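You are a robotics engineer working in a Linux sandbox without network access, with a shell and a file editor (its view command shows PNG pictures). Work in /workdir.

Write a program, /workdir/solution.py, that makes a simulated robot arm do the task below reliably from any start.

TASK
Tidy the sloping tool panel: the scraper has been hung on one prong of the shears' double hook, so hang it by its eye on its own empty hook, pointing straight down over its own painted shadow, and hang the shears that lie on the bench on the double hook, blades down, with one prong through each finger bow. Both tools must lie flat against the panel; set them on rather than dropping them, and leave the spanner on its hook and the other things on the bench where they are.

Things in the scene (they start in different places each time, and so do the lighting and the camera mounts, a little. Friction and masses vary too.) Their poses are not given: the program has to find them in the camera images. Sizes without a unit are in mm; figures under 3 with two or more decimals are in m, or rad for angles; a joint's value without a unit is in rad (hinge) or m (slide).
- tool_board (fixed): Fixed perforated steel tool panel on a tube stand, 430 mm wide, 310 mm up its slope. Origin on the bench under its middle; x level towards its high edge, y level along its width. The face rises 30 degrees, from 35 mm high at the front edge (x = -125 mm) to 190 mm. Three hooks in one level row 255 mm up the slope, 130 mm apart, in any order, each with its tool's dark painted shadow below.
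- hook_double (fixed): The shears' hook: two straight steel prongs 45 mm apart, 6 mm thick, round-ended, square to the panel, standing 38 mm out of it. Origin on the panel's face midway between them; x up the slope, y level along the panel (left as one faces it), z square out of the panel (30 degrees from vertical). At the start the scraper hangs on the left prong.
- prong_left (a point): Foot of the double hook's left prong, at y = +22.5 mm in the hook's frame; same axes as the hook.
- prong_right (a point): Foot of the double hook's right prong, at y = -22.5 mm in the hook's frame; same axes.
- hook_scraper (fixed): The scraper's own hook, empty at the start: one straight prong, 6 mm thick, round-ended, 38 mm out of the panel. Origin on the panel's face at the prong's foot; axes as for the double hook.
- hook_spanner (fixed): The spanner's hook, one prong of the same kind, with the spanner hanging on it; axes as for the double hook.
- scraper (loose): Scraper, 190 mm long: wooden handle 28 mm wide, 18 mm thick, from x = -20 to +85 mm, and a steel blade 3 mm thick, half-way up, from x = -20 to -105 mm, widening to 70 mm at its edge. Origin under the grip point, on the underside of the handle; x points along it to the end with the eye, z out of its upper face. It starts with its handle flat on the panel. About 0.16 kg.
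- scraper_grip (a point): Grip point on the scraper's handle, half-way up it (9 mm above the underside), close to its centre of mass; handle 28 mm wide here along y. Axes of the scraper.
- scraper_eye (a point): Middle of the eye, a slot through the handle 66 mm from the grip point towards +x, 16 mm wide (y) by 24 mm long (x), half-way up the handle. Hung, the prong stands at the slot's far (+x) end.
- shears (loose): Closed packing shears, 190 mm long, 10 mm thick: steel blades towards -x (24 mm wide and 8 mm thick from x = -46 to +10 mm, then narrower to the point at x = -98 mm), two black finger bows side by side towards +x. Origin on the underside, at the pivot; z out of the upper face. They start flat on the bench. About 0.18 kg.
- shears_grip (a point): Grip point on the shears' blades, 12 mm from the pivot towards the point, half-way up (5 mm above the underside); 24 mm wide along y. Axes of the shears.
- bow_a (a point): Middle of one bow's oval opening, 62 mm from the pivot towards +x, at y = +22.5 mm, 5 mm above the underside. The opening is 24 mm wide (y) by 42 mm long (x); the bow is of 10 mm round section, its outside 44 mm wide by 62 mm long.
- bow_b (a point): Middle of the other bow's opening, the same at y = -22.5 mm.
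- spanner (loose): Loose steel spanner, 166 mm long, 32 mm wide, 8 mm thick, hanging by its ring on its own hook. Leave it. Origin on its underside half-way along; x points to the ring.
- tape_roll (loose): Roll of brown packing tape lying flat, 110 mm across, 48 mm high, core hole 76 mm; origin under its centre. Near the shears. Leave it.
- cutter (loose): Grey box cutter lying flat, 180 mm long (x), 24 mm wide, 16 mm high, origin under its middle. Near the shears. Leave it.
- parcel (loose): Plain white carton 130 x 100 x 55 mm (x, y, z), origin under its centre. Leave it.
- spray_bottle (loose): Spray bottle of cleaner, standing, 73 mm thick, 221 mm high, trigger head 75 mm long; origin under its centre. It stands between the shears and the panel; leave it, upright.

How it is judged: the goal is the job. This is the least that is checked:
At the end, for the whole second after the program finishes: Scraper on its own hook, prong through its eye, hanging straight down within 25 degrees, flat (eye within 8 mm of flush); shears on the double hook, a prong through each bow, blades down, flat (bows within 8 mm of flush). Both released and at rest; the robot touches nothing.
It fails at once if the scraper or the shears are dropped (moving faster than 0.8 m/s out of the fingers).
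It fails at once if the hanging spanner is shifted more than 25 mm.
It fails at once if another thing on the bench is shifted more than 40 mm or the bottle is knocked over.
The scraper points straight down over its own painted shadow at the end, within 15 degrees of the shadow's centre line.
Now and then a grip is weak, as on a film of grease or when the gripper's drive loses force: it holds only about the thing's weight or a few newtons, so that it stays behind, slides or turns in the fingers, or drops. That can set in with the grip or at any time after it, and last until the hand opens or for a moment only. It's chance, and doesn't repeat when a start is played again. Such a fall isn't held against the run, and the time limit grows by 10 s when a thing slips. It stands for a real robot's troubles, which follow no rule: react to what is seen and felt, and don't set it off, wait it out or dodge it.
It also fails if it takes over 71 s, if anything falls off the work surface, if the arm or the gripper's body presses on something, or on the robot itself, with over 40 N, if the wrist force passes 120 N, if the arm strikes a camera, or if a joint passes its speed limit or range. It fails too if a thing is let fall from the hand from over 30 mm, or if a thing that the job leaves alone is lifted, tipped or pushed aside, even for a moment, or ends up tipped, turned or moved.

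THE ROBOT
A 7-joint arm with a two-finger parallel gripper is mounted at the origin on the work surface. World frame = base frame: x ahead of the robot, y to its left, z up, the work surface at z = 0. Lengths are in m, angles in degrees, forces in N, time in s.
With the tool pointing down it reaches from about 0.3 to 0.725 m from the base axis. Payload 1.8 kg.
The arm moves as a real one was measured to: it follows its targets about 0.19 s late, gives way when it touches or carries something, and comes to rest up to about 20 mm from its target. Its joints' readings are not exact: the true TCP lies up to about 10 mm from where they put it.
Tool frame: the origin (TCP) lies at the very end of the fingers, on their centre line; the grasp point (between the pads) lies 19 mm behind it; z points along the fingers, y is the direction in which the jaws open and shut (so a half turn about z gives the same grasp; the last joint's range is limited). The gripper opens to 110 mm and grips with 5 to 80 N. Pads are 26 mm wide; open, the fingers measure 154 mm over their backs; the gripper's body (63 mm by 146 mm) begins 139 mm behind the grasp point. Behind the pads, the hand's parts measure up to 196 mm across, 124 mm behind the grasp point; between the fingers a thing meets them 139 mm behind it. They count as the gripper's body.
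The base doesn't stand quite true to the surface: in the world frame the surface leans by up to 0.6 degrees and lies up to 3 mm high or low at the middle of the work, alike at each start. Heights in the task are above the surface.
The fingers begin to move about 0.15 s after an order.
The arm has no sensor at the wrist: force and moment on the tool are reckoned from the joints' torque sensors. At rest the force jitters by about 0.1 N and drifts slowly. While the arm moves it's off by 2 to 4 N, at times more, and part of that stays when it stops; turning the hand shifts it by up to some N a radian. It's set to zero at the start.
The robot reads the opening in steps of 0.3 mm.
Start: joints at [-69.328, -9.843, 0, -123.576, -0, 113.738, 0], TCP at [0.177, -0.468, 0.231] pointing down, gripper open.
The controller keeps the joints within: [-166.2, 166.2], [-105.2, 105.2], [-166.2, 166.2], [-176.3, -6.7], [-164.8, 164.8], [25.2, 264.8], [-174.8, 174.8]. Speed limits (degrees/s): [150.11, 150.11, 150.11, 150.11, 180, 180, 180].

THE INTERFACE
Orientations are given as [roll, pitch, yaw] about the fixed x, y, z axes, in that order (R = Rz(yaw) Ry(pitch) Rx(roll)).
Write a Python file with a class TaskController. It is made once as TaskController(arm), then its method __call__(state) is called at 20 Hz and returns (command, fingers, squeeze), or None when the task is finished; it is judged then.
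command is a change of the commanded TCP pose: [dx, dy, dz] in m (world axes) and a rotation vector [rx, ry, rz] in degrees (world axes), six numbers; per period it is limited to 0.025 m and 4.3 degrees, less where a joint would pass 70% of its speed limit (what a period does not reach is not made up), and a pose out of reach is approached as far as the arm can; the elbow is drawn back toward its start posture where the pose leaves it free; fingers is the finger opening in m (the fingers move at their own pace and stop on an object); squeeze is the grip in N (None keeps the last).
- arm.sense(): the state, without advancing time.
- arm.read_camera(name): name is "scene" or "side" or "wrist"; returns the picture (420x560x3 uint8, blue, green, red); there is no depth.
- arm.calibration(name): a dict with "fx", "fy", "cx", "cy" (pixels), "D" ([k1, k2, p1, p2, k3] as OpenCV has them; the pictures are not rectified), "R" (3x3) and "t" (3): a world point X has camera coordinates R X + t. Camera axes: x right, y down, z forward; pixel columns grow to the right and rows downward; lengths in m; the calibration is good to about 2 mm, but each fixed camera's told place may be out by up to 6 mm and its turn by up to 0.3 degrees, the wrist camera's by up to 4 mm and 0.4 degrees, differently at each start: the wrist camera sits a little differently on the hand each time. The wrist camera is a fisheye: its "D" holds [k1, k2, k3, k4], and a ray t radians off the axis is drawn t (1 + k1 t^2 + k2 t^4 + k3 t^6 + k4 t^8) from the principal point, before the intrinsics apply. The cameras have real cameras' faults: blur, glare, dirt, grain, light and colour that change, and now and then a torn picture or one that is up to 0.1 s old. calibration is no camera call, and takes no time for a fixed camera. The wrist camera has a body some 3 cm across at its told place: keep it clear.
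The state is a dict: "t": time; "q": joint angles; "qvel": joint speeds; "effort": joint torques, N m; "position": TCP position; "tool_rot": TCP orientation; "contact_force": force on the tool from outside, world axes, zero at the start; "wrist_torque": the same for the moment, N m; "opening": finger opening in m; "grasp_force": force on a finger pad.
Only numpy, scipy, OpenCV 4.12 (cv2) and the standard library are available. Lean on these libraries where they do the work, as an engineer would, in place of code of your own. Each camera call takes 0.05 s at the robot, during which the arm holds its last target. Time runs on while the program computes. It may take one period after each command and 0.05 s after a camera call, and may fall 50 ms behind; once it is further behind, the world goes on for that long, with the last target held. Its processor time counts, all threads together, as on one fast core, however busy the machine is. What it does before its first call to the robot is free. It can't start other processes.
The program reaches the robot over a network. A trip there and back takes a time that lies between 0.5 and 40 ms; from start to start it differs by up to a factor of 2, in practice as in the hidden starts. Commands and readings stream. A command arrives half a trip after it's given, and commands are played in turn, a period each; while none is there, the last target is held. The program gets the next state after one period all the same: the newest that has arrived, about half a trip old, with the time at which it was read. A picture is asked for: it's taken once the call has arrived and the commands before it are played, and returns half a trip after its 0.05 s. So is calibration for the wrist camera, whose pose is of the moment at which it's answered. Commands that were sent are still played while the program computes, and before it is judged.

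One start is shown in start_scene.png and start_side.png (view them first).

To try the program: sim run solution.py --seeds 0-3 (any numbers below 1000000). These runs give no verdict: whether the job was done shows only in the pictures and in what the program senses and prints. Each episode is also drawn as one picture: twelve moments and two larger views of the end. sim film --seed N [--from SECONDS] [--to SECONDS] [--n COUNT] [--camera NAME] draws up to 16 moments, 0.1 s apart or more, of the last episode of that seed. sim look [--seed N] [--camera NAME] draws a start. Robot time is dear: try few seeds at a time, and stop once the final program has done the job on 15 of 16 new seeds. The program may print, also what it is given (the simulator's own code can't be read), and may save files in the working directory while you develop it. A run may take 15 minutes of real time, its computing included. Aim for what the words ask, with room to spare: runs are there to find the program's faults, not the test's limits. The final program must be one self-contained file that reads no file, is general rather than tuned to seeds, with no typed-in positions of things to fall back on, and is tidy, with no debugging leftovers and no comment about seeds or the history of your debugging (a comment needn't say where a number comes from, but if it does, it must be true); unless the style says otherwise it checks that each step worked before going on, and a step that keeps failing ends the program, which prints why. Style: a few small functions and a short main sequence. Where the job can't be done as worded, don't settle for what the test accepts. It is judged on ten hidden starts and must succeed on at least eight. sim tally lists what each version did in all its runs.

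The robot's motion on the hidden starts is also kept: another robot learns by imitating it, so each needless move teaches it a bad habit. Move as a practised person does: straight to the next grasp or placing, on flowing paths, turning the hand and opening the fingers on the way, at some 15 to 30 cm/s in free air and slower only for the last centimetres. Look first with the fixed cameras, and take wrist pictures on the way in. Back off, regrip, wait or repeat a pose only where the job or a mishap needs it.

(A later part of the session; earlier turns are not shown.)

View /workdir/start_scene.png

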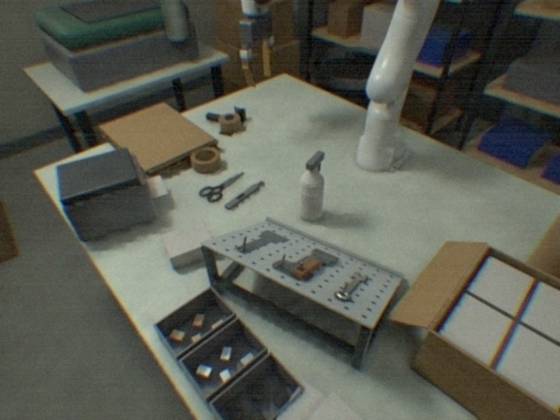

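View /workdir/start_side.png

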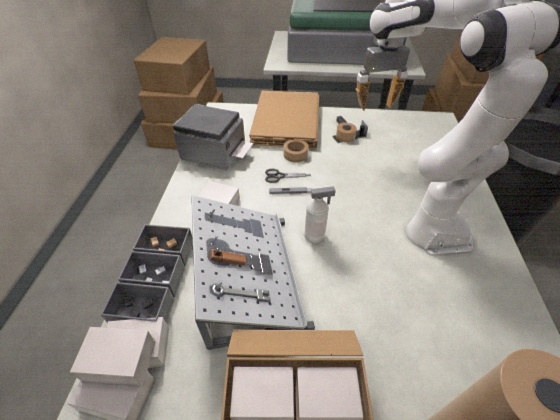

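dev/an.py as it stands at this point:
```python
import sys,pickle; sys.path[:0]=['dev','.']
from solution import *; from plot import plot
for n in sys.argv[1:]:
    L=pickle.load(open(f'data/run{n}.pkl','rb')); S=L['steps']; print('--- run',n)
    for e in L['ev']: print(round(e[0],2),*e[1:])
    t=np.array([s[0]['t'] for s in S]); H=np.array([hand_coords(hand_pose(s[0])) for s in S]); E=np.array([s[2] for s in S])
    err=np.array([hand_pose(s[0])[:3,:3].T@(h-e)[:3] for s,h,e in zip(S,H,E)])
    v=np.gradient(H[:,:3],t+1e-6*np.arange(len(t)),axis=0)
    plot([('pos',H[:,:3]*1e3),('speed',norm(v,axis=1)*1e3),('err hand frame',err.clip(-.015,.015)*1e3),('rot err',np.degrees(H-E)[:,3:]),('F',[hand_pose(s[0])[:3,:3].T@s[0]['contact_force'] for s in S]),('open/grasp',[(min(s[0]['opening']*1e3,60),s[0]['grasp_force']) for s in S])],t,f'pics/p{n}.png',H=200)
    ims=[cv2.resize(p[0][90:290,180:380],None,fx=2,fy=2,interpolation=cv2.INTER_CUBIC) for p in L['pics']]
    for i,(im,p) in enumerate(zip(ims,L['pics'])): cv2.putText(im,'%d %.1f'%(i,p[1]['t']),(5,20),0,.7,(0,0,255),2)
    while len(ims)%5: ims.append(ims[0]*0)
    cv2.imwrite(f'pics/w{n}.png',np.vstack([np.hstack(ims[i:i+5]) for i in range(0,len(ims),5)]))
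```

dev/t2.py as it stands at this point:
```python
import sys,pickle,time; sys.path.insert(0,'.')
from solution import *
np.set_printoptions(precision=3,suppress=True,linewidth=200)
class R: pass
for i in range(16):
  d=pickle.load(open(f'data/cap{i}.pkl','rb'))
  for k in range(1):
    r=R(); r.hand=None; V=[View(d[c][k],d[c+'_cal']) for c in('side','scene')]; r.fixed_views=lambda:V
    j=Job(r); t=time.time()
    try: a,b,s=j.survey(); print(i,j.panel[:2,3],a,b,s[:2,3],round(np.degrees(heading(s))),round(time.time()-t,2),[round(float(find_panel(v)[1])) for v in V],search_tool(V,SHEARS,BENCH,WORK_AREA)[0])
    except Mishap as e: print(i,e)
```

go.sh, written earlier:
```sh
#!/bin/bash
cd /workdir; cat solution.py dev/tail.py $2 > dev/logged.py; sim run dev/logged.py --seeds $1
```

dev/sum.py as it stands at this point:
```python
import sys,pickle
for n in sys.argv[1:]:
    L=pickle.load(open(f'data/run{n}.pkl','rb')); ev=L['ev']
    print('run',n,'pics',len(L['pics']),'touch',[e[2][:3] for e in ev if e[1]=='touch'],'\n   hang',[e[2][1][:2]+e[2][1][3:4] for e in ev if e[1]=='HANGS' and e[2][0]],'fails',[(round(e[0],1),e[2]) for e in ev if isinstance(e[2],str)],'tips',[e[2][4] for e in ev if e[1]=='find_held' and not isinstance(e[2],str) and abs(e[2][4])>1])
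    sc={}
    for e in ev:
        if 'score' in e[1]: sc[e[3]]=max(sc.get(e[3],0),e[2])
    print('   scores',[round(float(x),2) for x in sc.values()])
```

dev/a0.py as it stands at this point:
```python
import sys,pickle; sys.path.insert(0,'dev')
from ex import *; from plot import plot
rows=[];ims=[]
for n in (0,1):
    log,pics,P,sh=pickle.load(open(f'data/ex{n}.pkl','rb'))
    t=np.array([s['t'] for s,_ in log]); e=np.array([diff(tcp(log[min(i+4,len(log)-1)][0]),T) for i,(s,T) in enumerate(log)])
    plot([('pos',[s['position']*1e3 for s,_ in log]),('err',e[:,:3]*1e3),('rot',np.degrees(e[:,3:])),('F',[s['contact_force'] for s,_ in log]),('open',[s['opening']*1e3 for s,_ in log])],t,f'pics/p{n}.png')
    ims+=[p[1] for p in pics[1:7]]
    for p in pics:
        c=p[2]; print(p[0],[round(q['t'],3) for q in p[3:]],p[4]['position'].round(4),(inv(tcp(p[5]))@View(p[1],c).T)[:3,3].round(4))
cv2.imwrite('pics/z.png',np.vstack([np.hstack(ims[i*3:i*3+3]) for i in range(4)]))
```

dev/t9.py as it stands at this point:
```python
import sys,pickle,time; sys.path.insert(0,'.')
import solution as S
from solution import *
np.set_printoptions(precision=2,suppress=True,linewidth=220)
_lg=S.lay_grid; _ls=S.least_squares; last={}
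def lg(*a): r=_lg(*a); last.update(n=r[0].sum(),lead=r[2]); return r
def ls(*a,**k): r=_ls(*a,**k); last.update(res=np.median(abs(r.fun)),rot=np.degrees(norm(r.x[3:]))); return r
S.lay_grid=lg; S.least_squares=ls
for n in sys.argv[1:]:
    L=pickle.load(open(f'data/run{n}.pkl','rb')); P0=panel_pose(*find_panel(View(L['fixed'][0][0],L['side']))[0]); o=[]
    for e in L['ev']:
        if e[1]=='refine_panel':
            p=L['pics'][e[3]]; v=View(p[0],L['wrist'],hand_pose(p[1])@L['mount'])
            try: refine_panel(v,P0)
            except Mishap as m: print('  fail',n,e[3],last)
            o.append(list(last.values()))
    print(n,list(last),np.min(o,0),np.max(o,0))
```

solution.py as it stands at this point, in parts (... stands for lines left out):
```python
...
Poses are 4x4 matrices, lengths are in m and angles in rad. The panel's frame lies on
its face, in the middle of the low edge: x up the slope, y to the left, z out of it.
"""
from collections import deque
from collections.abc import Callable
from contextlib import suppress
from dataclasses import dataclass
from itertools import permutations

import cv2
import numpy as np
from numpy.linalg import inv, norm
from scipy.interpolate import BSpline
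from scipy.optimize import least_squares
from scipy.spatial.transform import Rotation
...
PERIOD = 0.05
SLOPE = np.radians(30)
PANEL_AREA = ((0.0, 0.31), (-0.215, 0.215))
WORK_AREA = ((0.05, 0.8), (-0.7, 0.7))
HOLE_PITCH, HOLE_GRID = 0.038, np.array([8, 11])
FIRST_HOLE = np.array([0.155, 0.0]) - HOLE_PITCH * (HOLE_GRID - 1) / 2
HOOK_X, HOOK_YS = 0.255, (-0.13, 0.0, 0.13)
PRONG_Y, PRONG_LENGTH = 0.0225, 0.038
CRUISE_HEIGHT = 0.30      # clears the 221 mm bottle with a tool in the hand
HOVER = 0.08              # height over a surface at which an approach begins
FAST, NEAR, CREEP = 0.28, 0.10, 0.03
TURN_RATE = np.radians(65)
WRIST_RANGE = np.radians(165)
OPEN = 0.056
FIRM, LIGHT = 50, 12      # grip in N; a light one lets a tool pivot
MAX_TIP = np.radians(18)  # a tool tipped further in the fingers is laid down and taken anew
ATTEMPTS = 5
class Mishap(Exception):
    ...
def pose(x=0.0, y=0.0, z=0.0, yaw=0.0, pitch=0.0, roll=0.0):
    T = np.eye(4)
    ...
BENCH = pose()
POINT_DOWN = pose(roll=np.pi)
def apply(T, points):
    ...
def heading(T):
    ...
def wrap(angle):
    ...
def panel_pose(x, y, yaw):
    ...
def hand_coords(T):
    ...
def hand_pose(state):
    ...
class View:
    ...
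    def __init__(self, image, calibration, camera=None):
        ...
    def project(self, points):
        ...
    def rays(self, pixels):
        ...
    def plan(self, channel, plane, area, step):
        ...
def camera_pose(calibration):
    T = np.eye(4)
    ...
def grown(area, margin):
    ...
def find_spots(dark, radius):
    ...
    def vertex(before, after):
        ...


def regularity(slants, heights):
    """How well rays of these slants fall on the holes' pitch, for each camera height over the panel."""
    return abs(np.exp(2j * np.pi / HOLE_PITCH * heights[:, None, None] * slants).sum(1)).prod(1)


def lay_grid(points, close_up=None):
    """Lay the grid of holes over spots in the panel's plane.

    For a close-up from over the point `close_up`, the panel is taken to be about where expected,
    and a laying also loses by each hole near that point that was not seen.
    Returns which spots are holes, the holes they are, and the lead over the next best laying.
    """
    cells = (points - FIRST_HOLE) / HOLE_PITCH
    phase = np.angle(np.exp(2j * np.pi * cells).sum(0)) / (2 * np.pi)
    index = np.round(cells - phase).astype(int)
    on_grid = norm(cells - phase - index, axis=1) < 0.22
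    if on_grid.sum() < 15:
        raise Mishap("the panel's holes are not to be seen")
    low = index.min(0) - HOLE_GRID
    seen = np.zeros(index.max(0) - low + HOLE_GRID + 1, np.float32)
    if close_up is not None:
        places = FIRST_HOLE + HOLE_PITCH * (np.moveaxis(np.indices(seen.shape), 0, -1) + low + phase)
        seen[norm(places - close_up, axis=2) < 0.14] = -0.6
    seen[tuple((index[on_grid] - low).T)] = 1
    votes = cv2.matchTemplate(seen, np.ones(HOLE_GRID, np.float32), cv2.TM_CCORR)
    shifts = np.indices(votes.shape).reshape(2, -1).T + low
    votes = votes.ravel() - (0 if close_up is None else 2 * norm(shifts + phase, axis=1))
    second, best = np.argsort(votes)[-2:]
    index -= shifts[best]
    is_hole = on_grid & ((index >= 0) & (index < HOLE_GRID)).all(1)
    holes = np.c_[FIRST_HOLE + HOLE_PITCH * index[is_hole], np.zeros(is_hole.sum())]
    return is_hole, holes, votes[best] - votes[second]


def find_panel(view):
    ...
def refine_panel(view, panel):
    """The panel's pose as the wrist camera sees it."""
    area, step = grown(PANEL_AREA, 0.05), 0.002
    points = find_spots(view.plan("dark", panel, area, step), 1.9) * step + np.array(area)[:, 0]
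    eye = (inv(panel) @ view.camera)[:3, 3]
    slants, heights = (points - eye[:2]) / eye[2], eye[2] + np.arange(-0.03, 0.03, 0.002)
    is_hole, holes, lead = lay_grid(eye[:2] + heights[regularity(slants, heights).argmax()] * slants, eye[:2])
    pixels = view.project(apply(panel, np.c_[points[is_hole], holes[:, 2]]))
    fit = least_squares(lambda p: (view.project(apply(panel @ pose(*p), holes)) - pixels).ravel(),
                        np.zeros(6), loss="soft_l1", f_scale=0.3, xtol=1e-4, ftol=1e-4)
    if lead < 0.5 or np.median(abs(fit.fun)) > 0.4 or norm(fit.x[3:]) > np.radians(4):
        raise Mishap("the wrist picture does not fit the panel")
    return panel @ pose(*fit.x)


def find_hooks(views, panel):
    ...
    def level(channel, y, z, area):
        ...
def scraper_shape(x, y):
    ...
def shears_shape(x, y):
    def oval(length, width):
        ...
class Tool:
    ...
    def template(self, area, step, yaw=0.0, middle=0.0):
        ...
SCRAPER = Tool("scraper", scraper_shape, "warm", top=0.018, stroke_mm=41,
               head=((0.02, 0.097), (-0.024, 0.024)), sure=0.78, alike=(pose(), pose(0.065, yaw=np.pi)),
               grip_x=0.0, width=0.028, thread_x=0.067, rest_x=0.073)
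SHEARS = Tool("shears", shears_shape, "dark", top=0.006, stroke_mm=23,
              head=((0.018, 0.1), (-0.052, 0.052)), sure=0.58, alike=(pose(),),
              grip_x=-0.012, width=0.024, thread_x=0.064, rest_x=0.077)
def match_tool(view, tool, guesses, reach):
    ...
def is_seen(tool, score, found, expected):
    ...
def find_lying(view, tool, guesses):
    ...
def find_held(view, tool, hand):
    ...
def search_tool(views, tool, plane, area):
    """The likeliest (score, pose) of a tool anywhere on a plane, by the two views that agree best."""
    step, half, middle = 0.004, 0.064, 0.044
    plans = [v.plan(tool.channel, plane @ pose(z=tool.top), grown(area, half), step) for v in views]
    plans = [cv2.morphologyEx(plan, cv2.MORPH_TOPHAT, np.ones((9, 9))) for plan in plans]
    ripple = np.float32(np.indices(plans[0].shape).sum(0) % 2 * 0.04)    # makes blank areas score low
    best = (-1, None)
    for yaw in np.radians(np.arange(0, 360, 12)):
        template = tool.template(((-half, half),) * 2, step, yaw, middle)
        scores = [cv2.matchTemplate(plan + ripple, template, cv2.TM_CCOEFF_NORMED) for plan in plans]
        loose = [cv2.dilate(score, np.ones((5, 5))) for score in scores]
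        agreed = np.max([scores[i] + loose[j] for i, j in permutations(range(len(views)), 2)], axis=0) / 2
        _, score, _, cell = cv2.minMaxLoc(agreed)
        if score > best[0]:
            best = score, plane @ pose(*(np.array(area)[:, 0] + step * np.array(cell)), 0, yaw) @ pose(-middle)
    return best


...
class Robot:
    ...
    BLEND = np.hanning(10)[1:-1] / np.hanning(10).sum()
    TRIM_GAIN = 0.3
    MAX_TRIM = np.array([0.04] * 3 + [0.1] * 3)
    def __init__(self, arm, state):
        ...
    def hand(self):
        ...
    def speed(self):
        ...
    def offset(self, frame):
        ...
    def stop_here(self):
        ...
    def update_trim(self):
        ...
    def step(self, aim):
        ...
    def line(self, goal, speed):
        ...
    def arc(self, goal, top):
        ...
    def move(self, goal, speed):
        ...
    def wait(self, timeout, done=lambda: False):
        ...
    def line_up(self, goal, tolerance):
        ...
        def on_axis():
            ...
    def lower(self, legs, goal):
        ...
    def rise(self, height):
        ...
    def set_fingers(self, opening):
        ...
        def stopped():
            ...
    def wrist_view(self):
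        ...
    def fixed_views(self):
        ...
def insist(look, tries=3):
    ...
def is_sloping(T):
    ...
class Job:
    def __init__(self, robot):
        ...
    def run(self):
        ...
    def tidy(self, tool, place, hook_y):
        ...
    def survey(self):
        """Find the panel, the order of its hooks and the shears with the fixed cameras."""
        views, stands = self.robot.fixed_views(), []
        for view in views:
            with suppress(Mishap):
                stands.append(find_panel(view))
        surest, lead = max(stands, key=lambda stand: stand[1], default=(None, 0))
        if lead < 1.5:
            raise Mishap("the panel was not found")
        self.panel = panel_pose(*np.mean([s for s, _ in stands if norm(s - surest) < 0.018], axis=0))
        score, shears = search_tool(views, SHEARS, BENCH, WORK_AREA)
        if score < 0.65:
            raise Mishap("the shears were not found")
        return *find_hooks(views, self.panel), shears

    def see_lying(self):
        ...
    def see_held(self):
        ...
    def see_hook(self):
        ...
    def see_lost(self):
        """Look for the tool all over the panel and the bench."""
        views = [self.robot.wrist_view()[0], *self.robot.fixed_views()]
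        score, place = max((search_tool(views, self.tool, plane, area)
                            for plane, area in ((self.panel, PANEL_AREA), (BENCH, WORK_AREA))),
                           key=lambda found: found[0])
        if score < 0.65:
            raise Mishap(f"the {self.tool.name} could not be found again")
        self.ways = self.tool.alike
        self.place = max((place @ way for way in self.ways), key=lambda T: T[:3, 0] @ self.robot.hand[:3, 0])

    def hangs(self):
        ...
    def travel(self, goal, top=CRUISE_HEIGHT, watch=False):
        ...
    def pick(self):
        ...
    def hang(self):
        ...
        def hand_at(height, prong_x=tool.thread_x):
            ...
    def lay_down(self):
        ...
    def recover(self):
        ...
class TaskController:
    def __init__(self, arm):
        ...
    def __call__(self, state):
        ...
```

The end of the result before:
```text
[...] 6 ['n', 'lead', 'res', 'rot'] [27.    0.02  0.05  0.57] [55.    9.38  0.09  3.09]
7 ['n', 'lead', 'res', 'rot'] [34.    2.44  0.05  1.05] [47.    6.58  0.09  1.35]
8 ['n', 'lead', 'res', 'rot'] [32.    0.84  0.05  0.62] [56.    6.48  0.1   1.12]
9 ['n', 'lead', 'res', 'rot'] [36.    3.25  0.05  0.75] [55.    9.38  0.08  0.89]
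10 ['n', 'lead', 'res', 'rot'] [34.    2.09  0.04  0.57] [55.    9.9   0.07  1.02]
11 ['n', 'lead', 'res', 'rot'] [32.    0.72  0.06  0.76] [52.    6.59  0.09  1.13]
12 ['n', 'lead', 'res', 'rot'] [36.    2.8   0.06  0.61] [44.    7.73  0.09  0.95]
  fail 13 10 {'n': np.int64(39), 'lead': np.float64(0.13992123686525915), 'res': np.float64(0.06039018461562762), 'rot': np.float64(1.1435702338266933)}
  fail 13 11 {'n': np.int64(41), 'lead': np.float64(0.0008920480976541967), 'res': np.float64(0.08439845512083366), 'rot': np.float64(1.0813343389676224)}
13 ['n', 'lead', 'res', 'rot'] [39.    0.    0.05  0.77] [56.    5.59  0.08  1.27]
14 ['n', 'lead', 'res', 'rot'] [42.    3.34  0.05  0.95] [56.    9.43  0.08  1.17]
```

```bash
cd /workdir; cat > dev/t10.py <<'E'
import sys,pickle,time; sys.path.insert(0,'.')
src=open('solution.py').read().replace("    second, best = np.argsort(votes)[-2:]\n","    second, best = np.argsort(votes)[-2:]\n    if close_up is not None: print(phase,close_up,[(shifts[i],votes[i]) for i in np.argsort(-votes)[:4]]); print('\\n'.join(''.join('#' if c>0 else '-' if c<0 else '.' for c in r) for r in seen[7:-7,10:-10]),low+[7,10])\n")
exec(src)
for n,k in ((4,8),(13,11),(8,8)):
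    L=pickle.load(open(f'data/run{n}.pkl','rb')); P0=panel_pose(*find_panel(View(L['fixed'][0][0],L['side']))[0]); o=[]
    p=L['pics'][k]; v=View(p[0],L['wrist'],hand_pose(p[1])@L['mount'])
    with suppress(Mishap): refine_panel(v,P0)
E
python3 dev/t10.py
```

```text
[0.19235112 0.03979413] [0.23075868 0.11850545] [(array([ 0, -4]), np.float64(21.67024954566694)), (array([ 0, -3]), np.float64(21.66710111468318)), (array([ 1, -4]), np.float64(20.72837820982998)), (array([0, 0]), np.float64(20.20714976845678))]
..............
..##..........
..####...--#..
..##.##.-----.
..##.##-#-----
..#####-##--#-
..#..##-#-----
..#######-----
........-----.
.............. [ 0 -2]
[ 0.10239773 -0.00020652] [0.26330154 0.11630935] [(array([ 0, -3]), np.float64(33.196090071424535)), (array([0, 0]), np.float64(33.19519802332688)), (array([ 0, -2]), np.float64(32.194345235946216)), (array([ 0, -1]), np.float64(32.189128107432076))]
..............
.#.#....#.....
.#####....#...
.#..###.......
.#####.#---...
.#..##.##---..
.#..##-##--#-.
.#..####-----.
.########----.
......-------.
.......-----.. [-1 -1]
[0.34399425 0.1565636 ] [0.26743075 0.12598199] [(array([ 0, -4]), np.float64(22.482399393446123)), (array([0, 0]), np.float64(21.644104907061397)), (array([ 0, -3]), np.float64(21.47166137449923)), (array([ 0, -2]), np.float64(20.449484339359564))]
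...............
...#...........
...#####....#..
...#..##....#..
.#.##.##..----.
...#..##.------
...#..##-#---#-
...#..##-#-----
...#######---#-
........---#---
.........-----. [-1 -3]
```

```bash
cd /workdir; python3 - <<'E'
s=open('solution.py').read()
def rep(a,b):
    global s
    assert s.count(a)==1,(a,s.count(a)); s=s.replace(a,b)
rep('''def lay_grid(points, close_up=None):
    """Lay the grid of holes over spots in the panel's plane.

    For a close-up from over the point `close_up`, the panel is taken to be about where expected,
    and a laying also loses by each hole near that point that was not seen.
''','''def lay_grid(points, pull=0.0):
    """Lay the grid of holes over spots in the panel's plane, drawn by `pull` to where it is expected.

''')
rep('''    if close_up is not None:
        places = FIRST_HOLE + HOLE_PITCH * (np.moveaxis(np.indices(seen.shape), 0, -1) + low + phase)
        seen[norm(places - close_up, axis=2) < 0.14] = -0.6
''','')
rep("(0 if close_up is None else 2 * norm(shifts + phase, axis=1))","pull * norm(shifts + phase, axis=1)")
rep("* slants, eye[:2])","* slants, pull=4.0)")
open('solution.py','w').write(s)
E
python3 dev/t9.py $(seq 0 14)
cat > dev/tam_weak.py <<'E'
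_S={}
def tamper(c,st,r):
    h=c.robot.holding
    if h is SHEARS and 'over' not in _S:
        _S.setdefault('t',st['t']); _S.setdefault('d',[0.3,1.8,3.4][int(abs(c.robot.mount[0,3])*1e9+st['t']*20)%3])
        if st['t']-_S['t']>_S['d']:
            if 'on' not in _S: print('TAMPER',_S['d'],st['t']); _S['on']=1
            return r[0],r[1],5
    elif 'on' in _S: _S['over']=1
    return r
E
dev/go.sh 14-16 dev/tam_weak.py | grep -v drawn
```

```text
seed 14: ran (35.33 s, 0.22 s of it while the program computed)
  peaks (forces smoothed over 0.04 s; joint_speed as a share of its limit): {'wrist_N': 11.72, 'joint_speed': 0.32}
  printed:
    TAMPER 0.3 17.575
    17.9 s: the shears slipped from the fingers
    22.3 s: the shears slipped from the fingers
    done: both tools were seen hanging on their hooks
    log 17
seed 15: ran (29.33 s, 0.17 s of it while the program computed)
  peaks (forces smoothed over 0.04 s; joint_speed as a share of its limit): {'wrist_N': 11.2, 'joint_speed': 0.63}
  printed:
    TAMPER 3.4 21.8833
    done: both tools were seen hanging on their hooks
    log 16
seed 16: ran (2.04 s, 0.43 s of it while the program computed)
  peaks (forces smoothed over 0.04 s; joint_speed as a share of its limit): {'wrist_N': 0.07, 'joint_speed': 0.0}
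  printed:
    giving up: the shears were not found
    log 15
3 run
Traceback (most recent call last):
  File "/workdir/dev/t9.py", line 14, in <module>
    try: refine_panel(v,P0)
         ~~~~~~~~~~~~^^^^^^
  File "/workdir/solution.py", line 214, in refine_panel
    is_hole, holes, lead = lay_grid(eye[:2] + heights[regularity(slants, heights).argmax()] * slants, pull=4.0)
                           ~~~~~~~~^^^^^^^^^^^^^^^^^^^^^^^^^^^^^^^^^^^^^^^^^^^^^^^^^^^^^^^^^^^^^^^^^^^^^^^^^^^^
TypeError: lg() got an unexpected keyword argument 'pull'
```

```bash
cd /workdir; sed -i 's/def lg(\*a): r=_lg(\*a)/def lg(*a,**k): r=_lg(*a,**k)/' dev/t9.py; python3 dev/t9.py $(seq 0 14) 16 17; python3 dev/an.py 17 16 | grep -v -e HANGS -e refine; python3 - <<'E'
import pickle,cv2,numpy as np
L=pickle.load(open('data/run15.pkl','rb')); print(L['ev'])
cv2.imwrite('pics/z.png',cv2.resize(np.hstack([f[0] for f in L['fixed'][:2]]),None,fx=1.7,fy=1.7,interpolation=cv2.INTER_CUBIC))
E
```

View /workdir/pics/z.png

View /workdir/pics/p17.png

```text
0 ['n', 'lead', 'res', 'rot'] [37.    3.93  0.05  0.84] [51.    8.95  0.08  1.01]
1 ['n', 'lead', 'res', 'rot'] [40.    3.52  0.06  0.68] [59.   10.89  0.11  1.31]
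2 ['n', 'lead', 'res', 'rot'] [33.    2.99  0.06  0.52] [45.    5.84  0.09  0.9 ]
3 ['n', 'lead', 'res', 'rot'] [36.    2.69  0.06  0.29] [49.    6.35  0.08  0.91]
4 ['n', 'lead', 'res', 'rot'] [35.    3.8   0.05  0.78] [54.    8.86  0.08  1.18]
5 ['n', 'lead', 'res', 'rot'] [34.    3.81  0.04  0.62] [55.    6.7   0.07  1.02]
6 ['n', 'lead', 'res', 'rot'] [27.    2.4   0.05  0.57] [55.    8.97  0.09  3.09]
7 ['n', 'lead', 'res', 'rot'] [34.    2.29  0.05  1.05] [47.    3.82  0.09  1.35]
8 ['n', 'lead', 'res', 'rot'] [35.    2.99  0.05  0.62] [56.    8.17  0.09  1.12]
9 ['n', 'lead', 'res', 'rot'] [36.    3.99  0.05  0.75] [55.    8.97  0.08  0.89]
10 ['n', 'lead', 'res', 'rot'] [34.    3.1   0.04  0.57] [55.    9.77  0.07  1.02]
11 ['n', 'lead', 'res', 'rot'] [32.    3.99  0.06  0.76] [52.    8.89  0.09  1.13]
12 ['n', 'lead', 'res', 'rot'] [36.    3.62  0.06  0.61] [44.    6.97  0.09  0.95]
13 ['n', 'lead', 'res', 'rot'] [40.    2.89  0.05  0.77] [56.    8.58  0.08  1.27]
14 ['n', 'lead', 'res', 'rot'] [42.    3.76  0.05  0.95] [56.   10.    0.08  1.17]
16 ['n', 'lead', 'res', 'rot'] [39.    2.94  0.04  0.56] [55.   10.73  0.07  1.07]
17 ['n', 'lead', 'res', 'rot'] [36.    3.62  0.06  0.7 ] [51.    8.8   0.09  0.99]
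--- run 17
0.1 search_tool (0.88, [491.0, -202.9, 0.0, -12.0, 0.0, 0.0]) -1
4.07   score 0.988 0
4.07 find_lying [-1.4, -0.4, -0.0, 0.3, 0.0, -0.0] 0
5.97 touch [0.7, -0.3, -1.5, 0.1, -0.0, -0.0] -1
8.07   score 0.993 1
8.07   score 0.978 1
8.07 find_held [-3.3, -0.5, -0.0, 0.2, 0.0, 0.0] 1
8.93   score 0.992 2
8.93   score 0.977 2
8.93 find_held [-3.3, -0.3, 0.0, 0.0, 0.0, 0.0] 2
10.57 touch [1.1, 0.1, -0.8, 0.0, -0.0, -0.0] -1
11.78   score 0.985 3
11.78 find_lying [-1.4, -0.8, 0.0, 0.0, 0.0, -0.0] 3
15.07   score 0.921 4
15.07 find_lying [1.2, -10.4, 0.0, 0.3, 0.0, 0.0] 4
16.88 touch [0.8, -0.1, 0.4, 0.0, -0.0, 0.1] -1
18.93   score 0.949 5
18.93 find_lying [2.3, 4.4, 0.0, -4.7, 0.0, 0.0] 5
19.62   score 0.928 6
19.62 find_lying [-0.2, 0.6, 0.0, 0.3, 0.0, 0.0] 6
21.27 touch [0.5, -1.1, -0.4, -0.2, -0.0, -0.3] -1
23.32   score 0.945 7
23.32 find_lying [0.9, -3.6, 0.0, -1.1, 0.0, 0.0] 7
23.98   score 0.933 8
23.98 find_lying [-0.2, 1.0, 0.0, -0.1, 0.0, 0.0] 8
25.62 touch [0.5, -0.6, -0.4, 0.1, -0.1, -0.3] -1
26.78   score 0.854 9
26.78   score 0.775 9
26.78 find_held [9.2, -0.2, 0.0, 0.8, 0.0, 0.0] 9
28.58   score 0.94 10
28.58   score 0.834 10
28.58 find_held [9.7, 0.1, -0.0, 1.2, 0.0, 0.0] 10
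29.83   score 0.808 11
29.83   score 0.733 11
29.83 find_held [9.7, 1.2, 0.0, 0.6, 0.0, -0.0] 11
30.58   score 0.821 12
30.58   score 0.729 12
30.58 find_held [9.6, 1.5, 0.0, 0.4, 0.0, -0.0] 12
32.33 touch [1.0, 1.3, -1.4, 0.0, -0.1, 0.0] -1
33.53   score 0.788 13
33.53 find_lying [-3.9, 4.5, 0.0, -1.3, 0.0, -0.0] 13
--- run 16
0.1 search_tool (0.9, [472.4, -193.8, 0.0, 72.0, 0.0, 0.0]) -1
4.62   score 0.992 0
4.62 find_lying [-1.8, 0.2, -0.0, -0.2, 0.0, -0.0] 0
6.58 touch [0.5, 0.5, -5.0, 0.1, -0.1, 0.0] -1
9.57   score 0.993 1
9.57   score 0.98 1
9.57 find_held [-3.7, 4.6, -0.0, -1.3, 0.0, 0.0] 1
10.47   score 0.991 2
10.47   score 0.978 2
10.47 find_held [-3.8, 4.6, 0.0, -1.2, 0.0, 0.0] 2
12.12 touch [0.6, -0.1, -2.8, 0.1, -0.0, -0.0] -1
13.32   score 0.993 3
13.32 find_lying [-1.4, -1.0, 0.0, -0.5, 0.0, 0.0] 3
16.07   score 0.907 4
16.07 find_lying [-13.2, -9.4, 0.0, -1.9, 0.0, 0.0] 4
18.07 touch [-0.2, -1.7, 0.3, 0.2, -0.1, 0.0] -1
19.23   score 0.777 5
19.23   score 0.66 5
19.23 find_held [13.9, 5.3, 0.0, 0.2, 0.0, 0.0] 5
21.68   score 0.879 6
21.68   score 0.756 6
21.68 find_held [13.3, 5.0, 0.0, -0.3, 0.0, -0.0] 6
23.13   score 0.78 7
23.13   score 0.642 7
23.13 find_held [12.6, 6.2, 0.0, -1.0, 0.0, -0.0] 7
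24.13   score 0.75 8
24.13   score 0.664 8
24.13 find_held [12.3, 6.1, -0.0, -0.7, 0.0, -0.0] 8
26.28 touch [1.0, 0.6, -2.6, -0.0, -0.2, -0.0] -1
27.53   score 0.798 9
27.53 find_lying [-3.7, 4.9, 0.0, -1.8, 0.0, -0.0] 9
[(0.1, 'search_tool', (0.56, [533.8, -278.1, 0.0, -24.0, 0.0, 0.0]), -1), (0.3083, 'search_tool', (0.56, [533.8, -278.1, 0.0, -24.0, 0.0, 0.0]), -1), (0.5667, 'search_tool', (0.57, [533.8, -278.1, 0.0, -24.0, 0.0, 0.0]), -1)]
```

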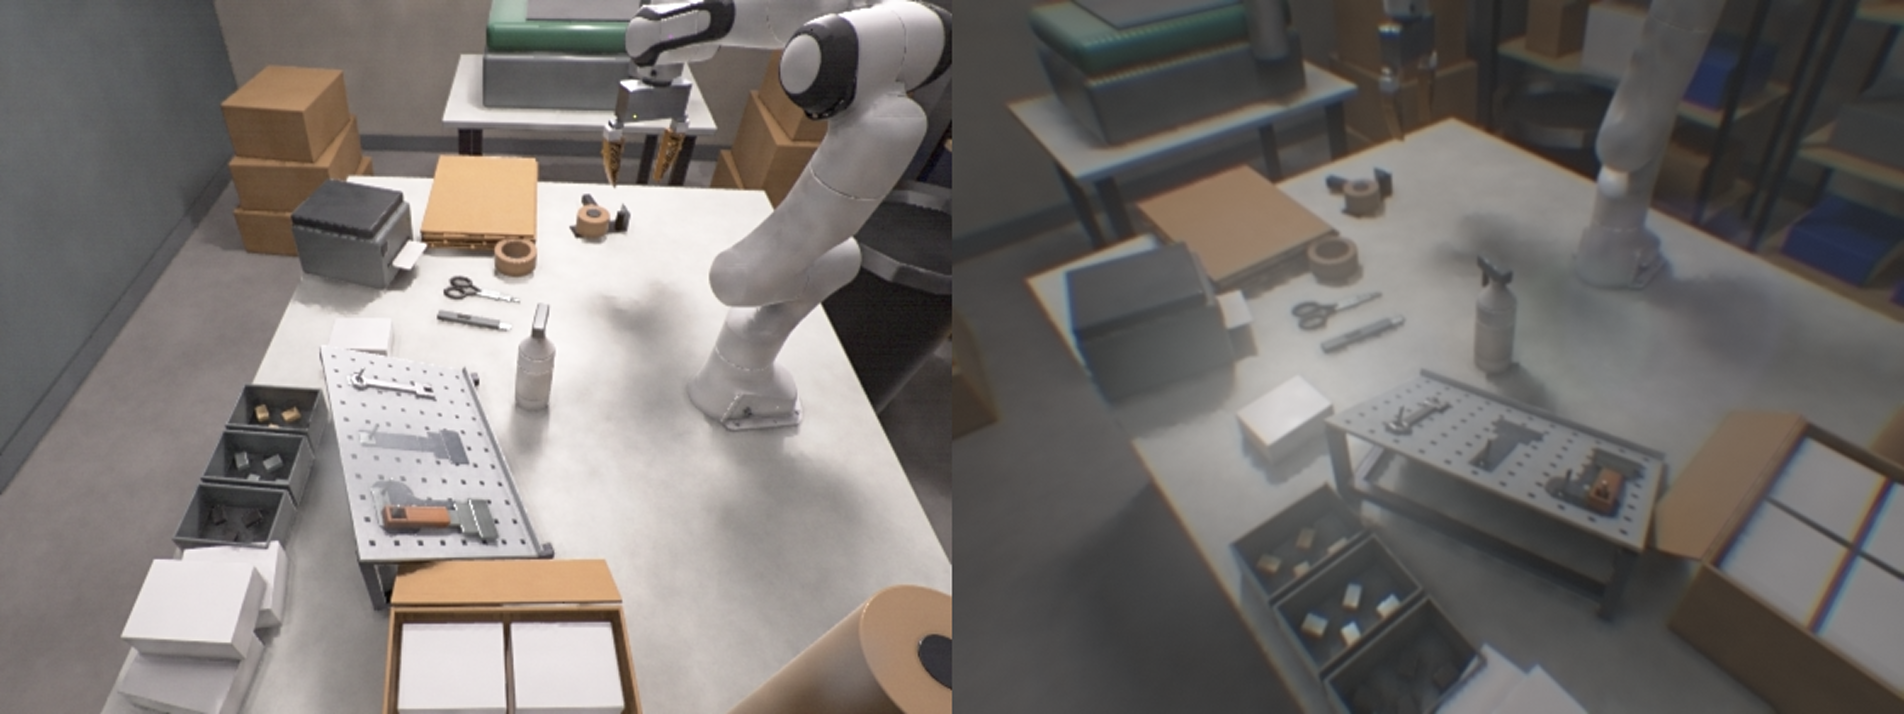

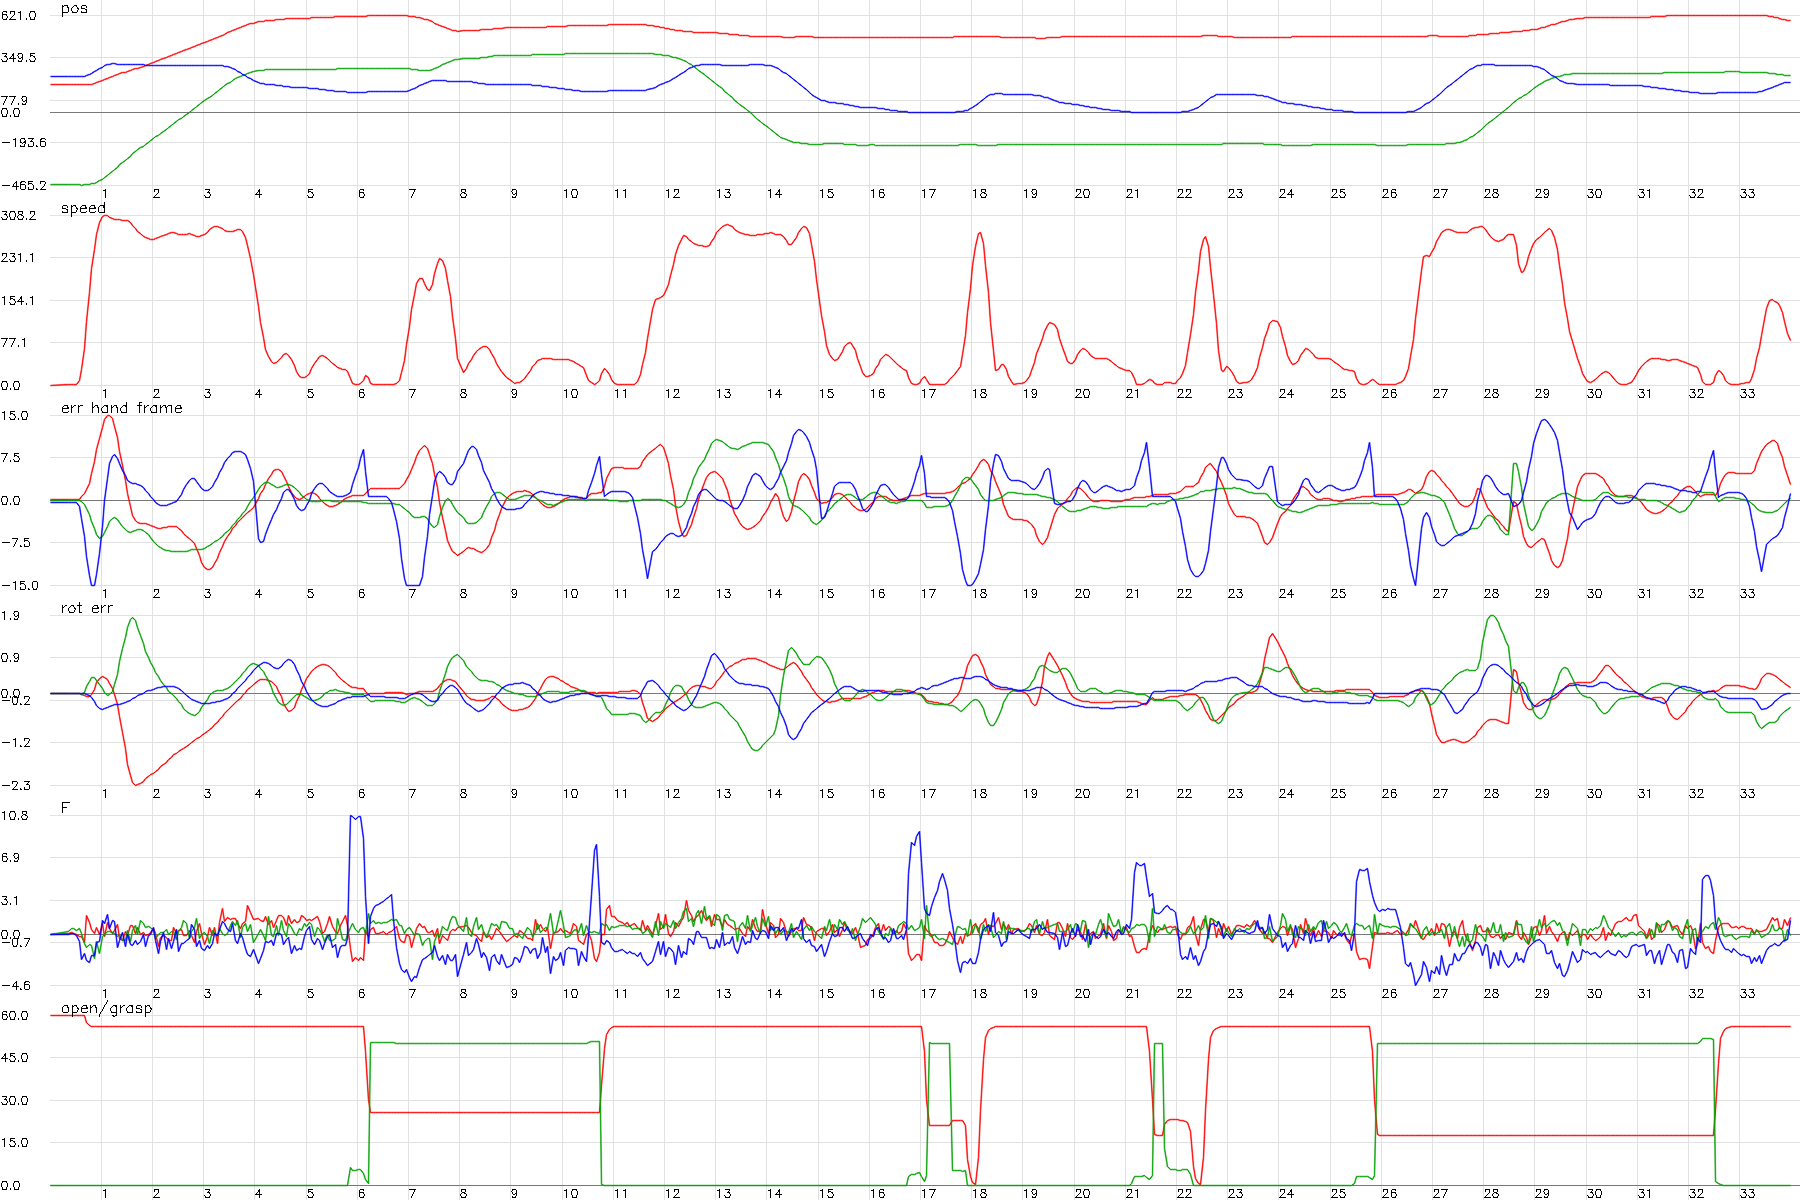

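```bash
cd /workdir; cat > dev/t3.py <<'E'
import sys,pickle,time; sys.path.insert(0,'.')
from solution import *
np.set_printoptions(precision=2,suppress=True,linewidth=200)
def run(V,k,rip,blur,half=.064):
    step=.004; area=WORK_AREA
    plans=[v.plan('dark',pose(z=.006),grown(area,half),step) for v in V]
    plans=[cv2.morphologyEx(p,cv2.MORPH_TOPHAT,np.ones((k,k))) for p in plans]
    r=np.float32(np.indices(plans[0].shape).sum(0)%2*rip); out=[]
    for yaw in np.radians(np.arange(0,360,12)):
        t=SHEARS.template(((-half,half),)*2,step,yaw,.044)
        if blur: t=cv2.GaussianBlur(t,(0,0),blur)
        out.append([cv2.dilate(cv2.matchTemplate(p+r,t,cv2.TM_CCOEFF_NORMED),np.ones((5,5))) for p in plans])
    return np.array(out)
D=[]
for n in [15]+list(range(0,15))+[16,17]:
    L=pickle.load(open(f'data/run{n}.pkl','rb')); V=[View(f[0],L[f[2]]) for f in L['fixed'][:2]]; T=search_tool(V,SHEARS,BENCH,WORK_AREA)[1]@pose(.044); D.append((V,T))
V,T=D[0]; cv2.imwrite('pics/z.png',np.hstack([cv2.normalize(-v.plan('dark',T,((-.15,.1),(-.1,.1)),.0005),None,0,255,32).astype('u1') for v in V]))
for cfg in [(9,.04,0),(9,.015,0),(15,.015,0),(21,.015,0),(15,.015,.7),(21,.015,.7),(31,.015,.7)]:
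    r=[]
    for V,T in D:
        o=run(V,*cfg); A,Y,X=np.meshgrid(np.arange(0,360,12),-.7+.004*np.arange(o.shape[2]),.05+.004*np.arange(o.shape[3]),indexing='ij',sparse=True)
        near=(np.hypot(X-T[0,3],Y-T[1,3])<.05)&(abs((A-np.degrees(heading(T))+180)%360-180)<25); m=o.mean(1)
        r.append((m[near].max(),m[~near].max(),o[:,0][near].max(),o[:,1][near].max()))
    r=np.array(r); print(cfg,r[0],r[1:,0].min().round(2),r[:,1].max().round(2),r[:,0]-r[:,1])
E
python3 dev/t3.py
```

View /workdir/pics/z.png

```text
(9, 0.04, 0) [0.74 0.6  0.86 0.74] 0.81 0.75 [0.13 0.18 0.15 0.2  0.18 0.16 0.18 0.13 0.17 0.19 0.13 0.16 0.18 0.14 0.18 0.22 0.19 0.19]
(9, 0.015, 0) [0.76 0.62 0.86 0.78] 0.81 0.75 [0.13 0.18 0.15 0.2  0.18 0.16 0.18 0.13 0.17 0.19 0.13 0.16 0.18 0.14 0.18 0.22 0.19 0.19]
(15, 0.015, 0) [0.77 0.63 0.86 0.78] 0.83 0.73 [0.13 0.18 0.16 0.2  0.19 0.19 0.18 0.14 0.19 0.19 0.14 0.18 0.18 0.18 0.19 0.22 0.2  0.19]
(21, 0.015, 0) [0.79 0.67 0.85 0.79] 0.84 0.72 [0.12 0.19 0.17 0.2  0.21 0.19 0.2  0.16 0.2  0.17 0.16 0.21 0.18 0.18 0.2  0.23 0.2  0.19]
(15, 0.015, 0.7) [0.8  0.69 0.89 0.81] 0.85 0.75 [0.12 0.18 0.16 0.21 0.2  0.2  0.19 0.14 0.2  0.17 0.14 0.19 0.19 0.19 0.2  0.23 0.2  0.19]
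(21, 0.015, 0.7) [0.83 0.73 0.89 0.84] 0.87 0.74 [0.1  0.19 0.17 0.21 0.21 0.2  0.21 0.17 0.21 0.15 0.17 0.2  0.18 0.18 0.19 0.24 0.21 0.2 ]
(31, 0.015, 0.7) [0.83 0.73 0.89 0.84] 0.88 0.74 [0.1  0.19 0.18 0.21 0.21 0.2  0.22 0.17 0.22 0.15 0.17 0.2  0.18 0.19 0.19 0.25 0.21 0.2 ]
```

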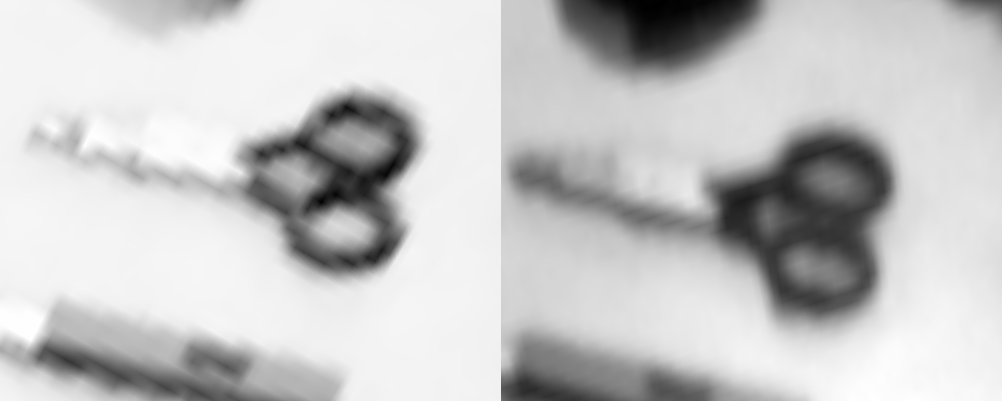

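```bash
cd /workdir; python3 - <<'E'
s=open('solution.py').read()
def rep(a,b):
    global s
    assert s.count(a)==1,(a,s.count(a)); s=s.replace(a,b)
rep("np.ones((9, 9))","np.ones((13, 13))")
rep("% 2 * 0.04)","% 2 * 0.025)")
rep('''        loose = [cv2.dilate(score, np.ones((5, 5))) for score in scores]
        agreed = np.max([scores[i] + loose[j] for i, j in permutations(range(len(views)), 2)], axis=0) / 2
        _, score, _, cell = cv2.minMaxLoc(agreed)
''','''        scores = [cv2.dilate(score, np.ones((9, 9))) for score in scores]    # cameras disagree by up to 3 cm
        agreed = np.max([a + b for a, b in combinations(scores, 2)], axis=0) / 2
        _, score, _, cell = cv2.minMaxLoc(cv2.GaussianBlur(agreed, (0, 0), 1.5))
''')
rep("import permutations","import combinations")
rep('''        if score < 0.65:
            raise Mishap("the shears were''','''        if score < 0.55:
            raise Mishap("the shears were''')
open('solution.py','w').write(s)
E
cat > dev/t11.py <<'E'
import sys,pickle,time; sys.path.insert(0,'.')
from solution import *
np.set_printoptions(precision=1,suppress=True,linewidth=200)
for n in sys.argv[1:]:
    L=pickle.load(open(f'data/run{n}.pkl','rb')); V=[View(f[0],L[f[2]]) for f in L['fixed'][:2]]; s,T=search_tool(V,SHEARS,BENCH,WORK_AREA)
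    ks=[k for k,p in enumerate(L['pics']) if not is_sloping(hand_pose(p[1]))]
    if not ks: print(n,s); continue
    p=L['pics'][ks[0]]; F=find_lying(View(p[0],L['wrist'],hand_pose(p[1])@L['mount']),SHEARS,[T]); E=inv(T@pose(.06))@F@pose(.06)
    print(n,round(s,2),E[:2,3]*1e3,round(np.degrees(heading(E))))
E
python3 dev/t11.py $(seq 0 17); python3 dev/t2.py | awk '{print $1,$NF}' | tr '\n' ' '
cat > dev/tam_drop.py <<'E'
_S={}
def tamper(c,st,r):
    h=c.robot.holding
    if h and h.name not in _S:
        _S.setdefault('t'+h.name,st['t'])
        if h is SCRAPER and st['t']-_S['tscraper']>1.3 or h is SHEARS and st['position'][2]<.25 and is_sloping(c.robot.hand): _S[h.name]=st['t']; print('TAMPER',h.name,st['t'],st['position'])
    for k in('scraper','shears'):
        if k in _S and st['t']-_S[k]<.25: return r[0],.036,r[2]
    return r
E
dev/go.sh 16-18 dev/tam_drop.py | grep -v drawn
```

```text
0 0.89 [-19.6  -5.5] 0
1 0.85 [  4.7 -16.6] 6
2 0.9 [  1.3 -12.9] 3
3 0.82 [-17.7 -16.6] 5
4 0.87 [  6.3 -13.4] 0
5 0.89 [-8.9 -4.5] -2
6 0.86 [14.1  2.4] 4
7 0.91 [-20.3 -13.9] 0
8 0.85 [ 6.5 -3.7] 4
9 0.86 [14.3  1.8] 5
10 0.83 [ 13.9 -15.3] 4
11 0.89 [-13.   -6.7] -3
12 0.88 [-3.7 -9.6] 1
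13 0.85 [-5.8 -8.4] 4
14 0.9 [ -1.3 -17.7] -1
15 0.7950296998023987
16 0.9 [-14.  -8.] -2
17 0.88 [  2.  -13.6] 0
0 0.8569021821022034 1 0.8897963762283325 2 0.8206115365028381 3 0.8898250460624695 4 0.872134268283844 5 0.899634838104248 6 0.8476250171661377 7 0.8561812043190002 8 0.853313148021698 9 0.8343121409416199 10 0.9056907296180725 11 0.8792584538459778 12 0.8830704689025879 13 0.8903375267982483 14 0.8983873724937439 15 0.9029936790466309 seed 16: ran (41.08 s, 0.44 s of it while the program computed)
  peaks (forces smoothed over 0.04 s; joint_speed as a share of its limit): {'wrist_N': 13.41, 'joint_speed': 0.35}
  printed:
    TAMPER scraper 7.6833 [0.54013376 0.32468675 0.20112862]
    8.2 s: the scraper slipped from the fingers
    TAMPER shears 28.1583 [0.48720161 0.33979678 0.24964036]
    28.8 s: the shears turned in the fingers
    28.8 s: the shears slipped from the fingers
    done: both tools were seen hanging on their hooks
    log 19
seed 17: stopped at 13.80 s: the arm or the gripper's body pressed on something with over 40 N (gripper body/arm wrist3 on spray_bottle_c3) (13.8 s, 0.27 s of it while the program computed)
  peaks (forces smoothed over 0.04 s; joint_speed as a share of its limit): {'wrist_N': 40.32, 'joint_speed': 0.44}
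  printed:
    TAMPER scraper 7.3333 [0.59981119 0.20631796 0.20656948]
    7.8 s: the scraper slipped from the fingers
seed 18: ran (29.25 s, 0.52 s of it while the program computed)
  peaks (forces smoothed over 0.04 s; joint_speed as a share of its limit): {'wrist_N': 75.14, 'joint_speed': 0.45}
  printed:
    TAMPER scraper 8.3833 [0.53911933 0.35023116 0.1985255 ]
    8.9 s: the scraper slipped from the fingers
    16.0 s: the fingers met something above the scraper
    20.6 s: the fingers met something above the scraper
    22.5 s: no scraper where expected
    27.9 s: no scraper where expected
    giving up: the scraper could not be hung in 5 attempts
    log 18
3 run
```

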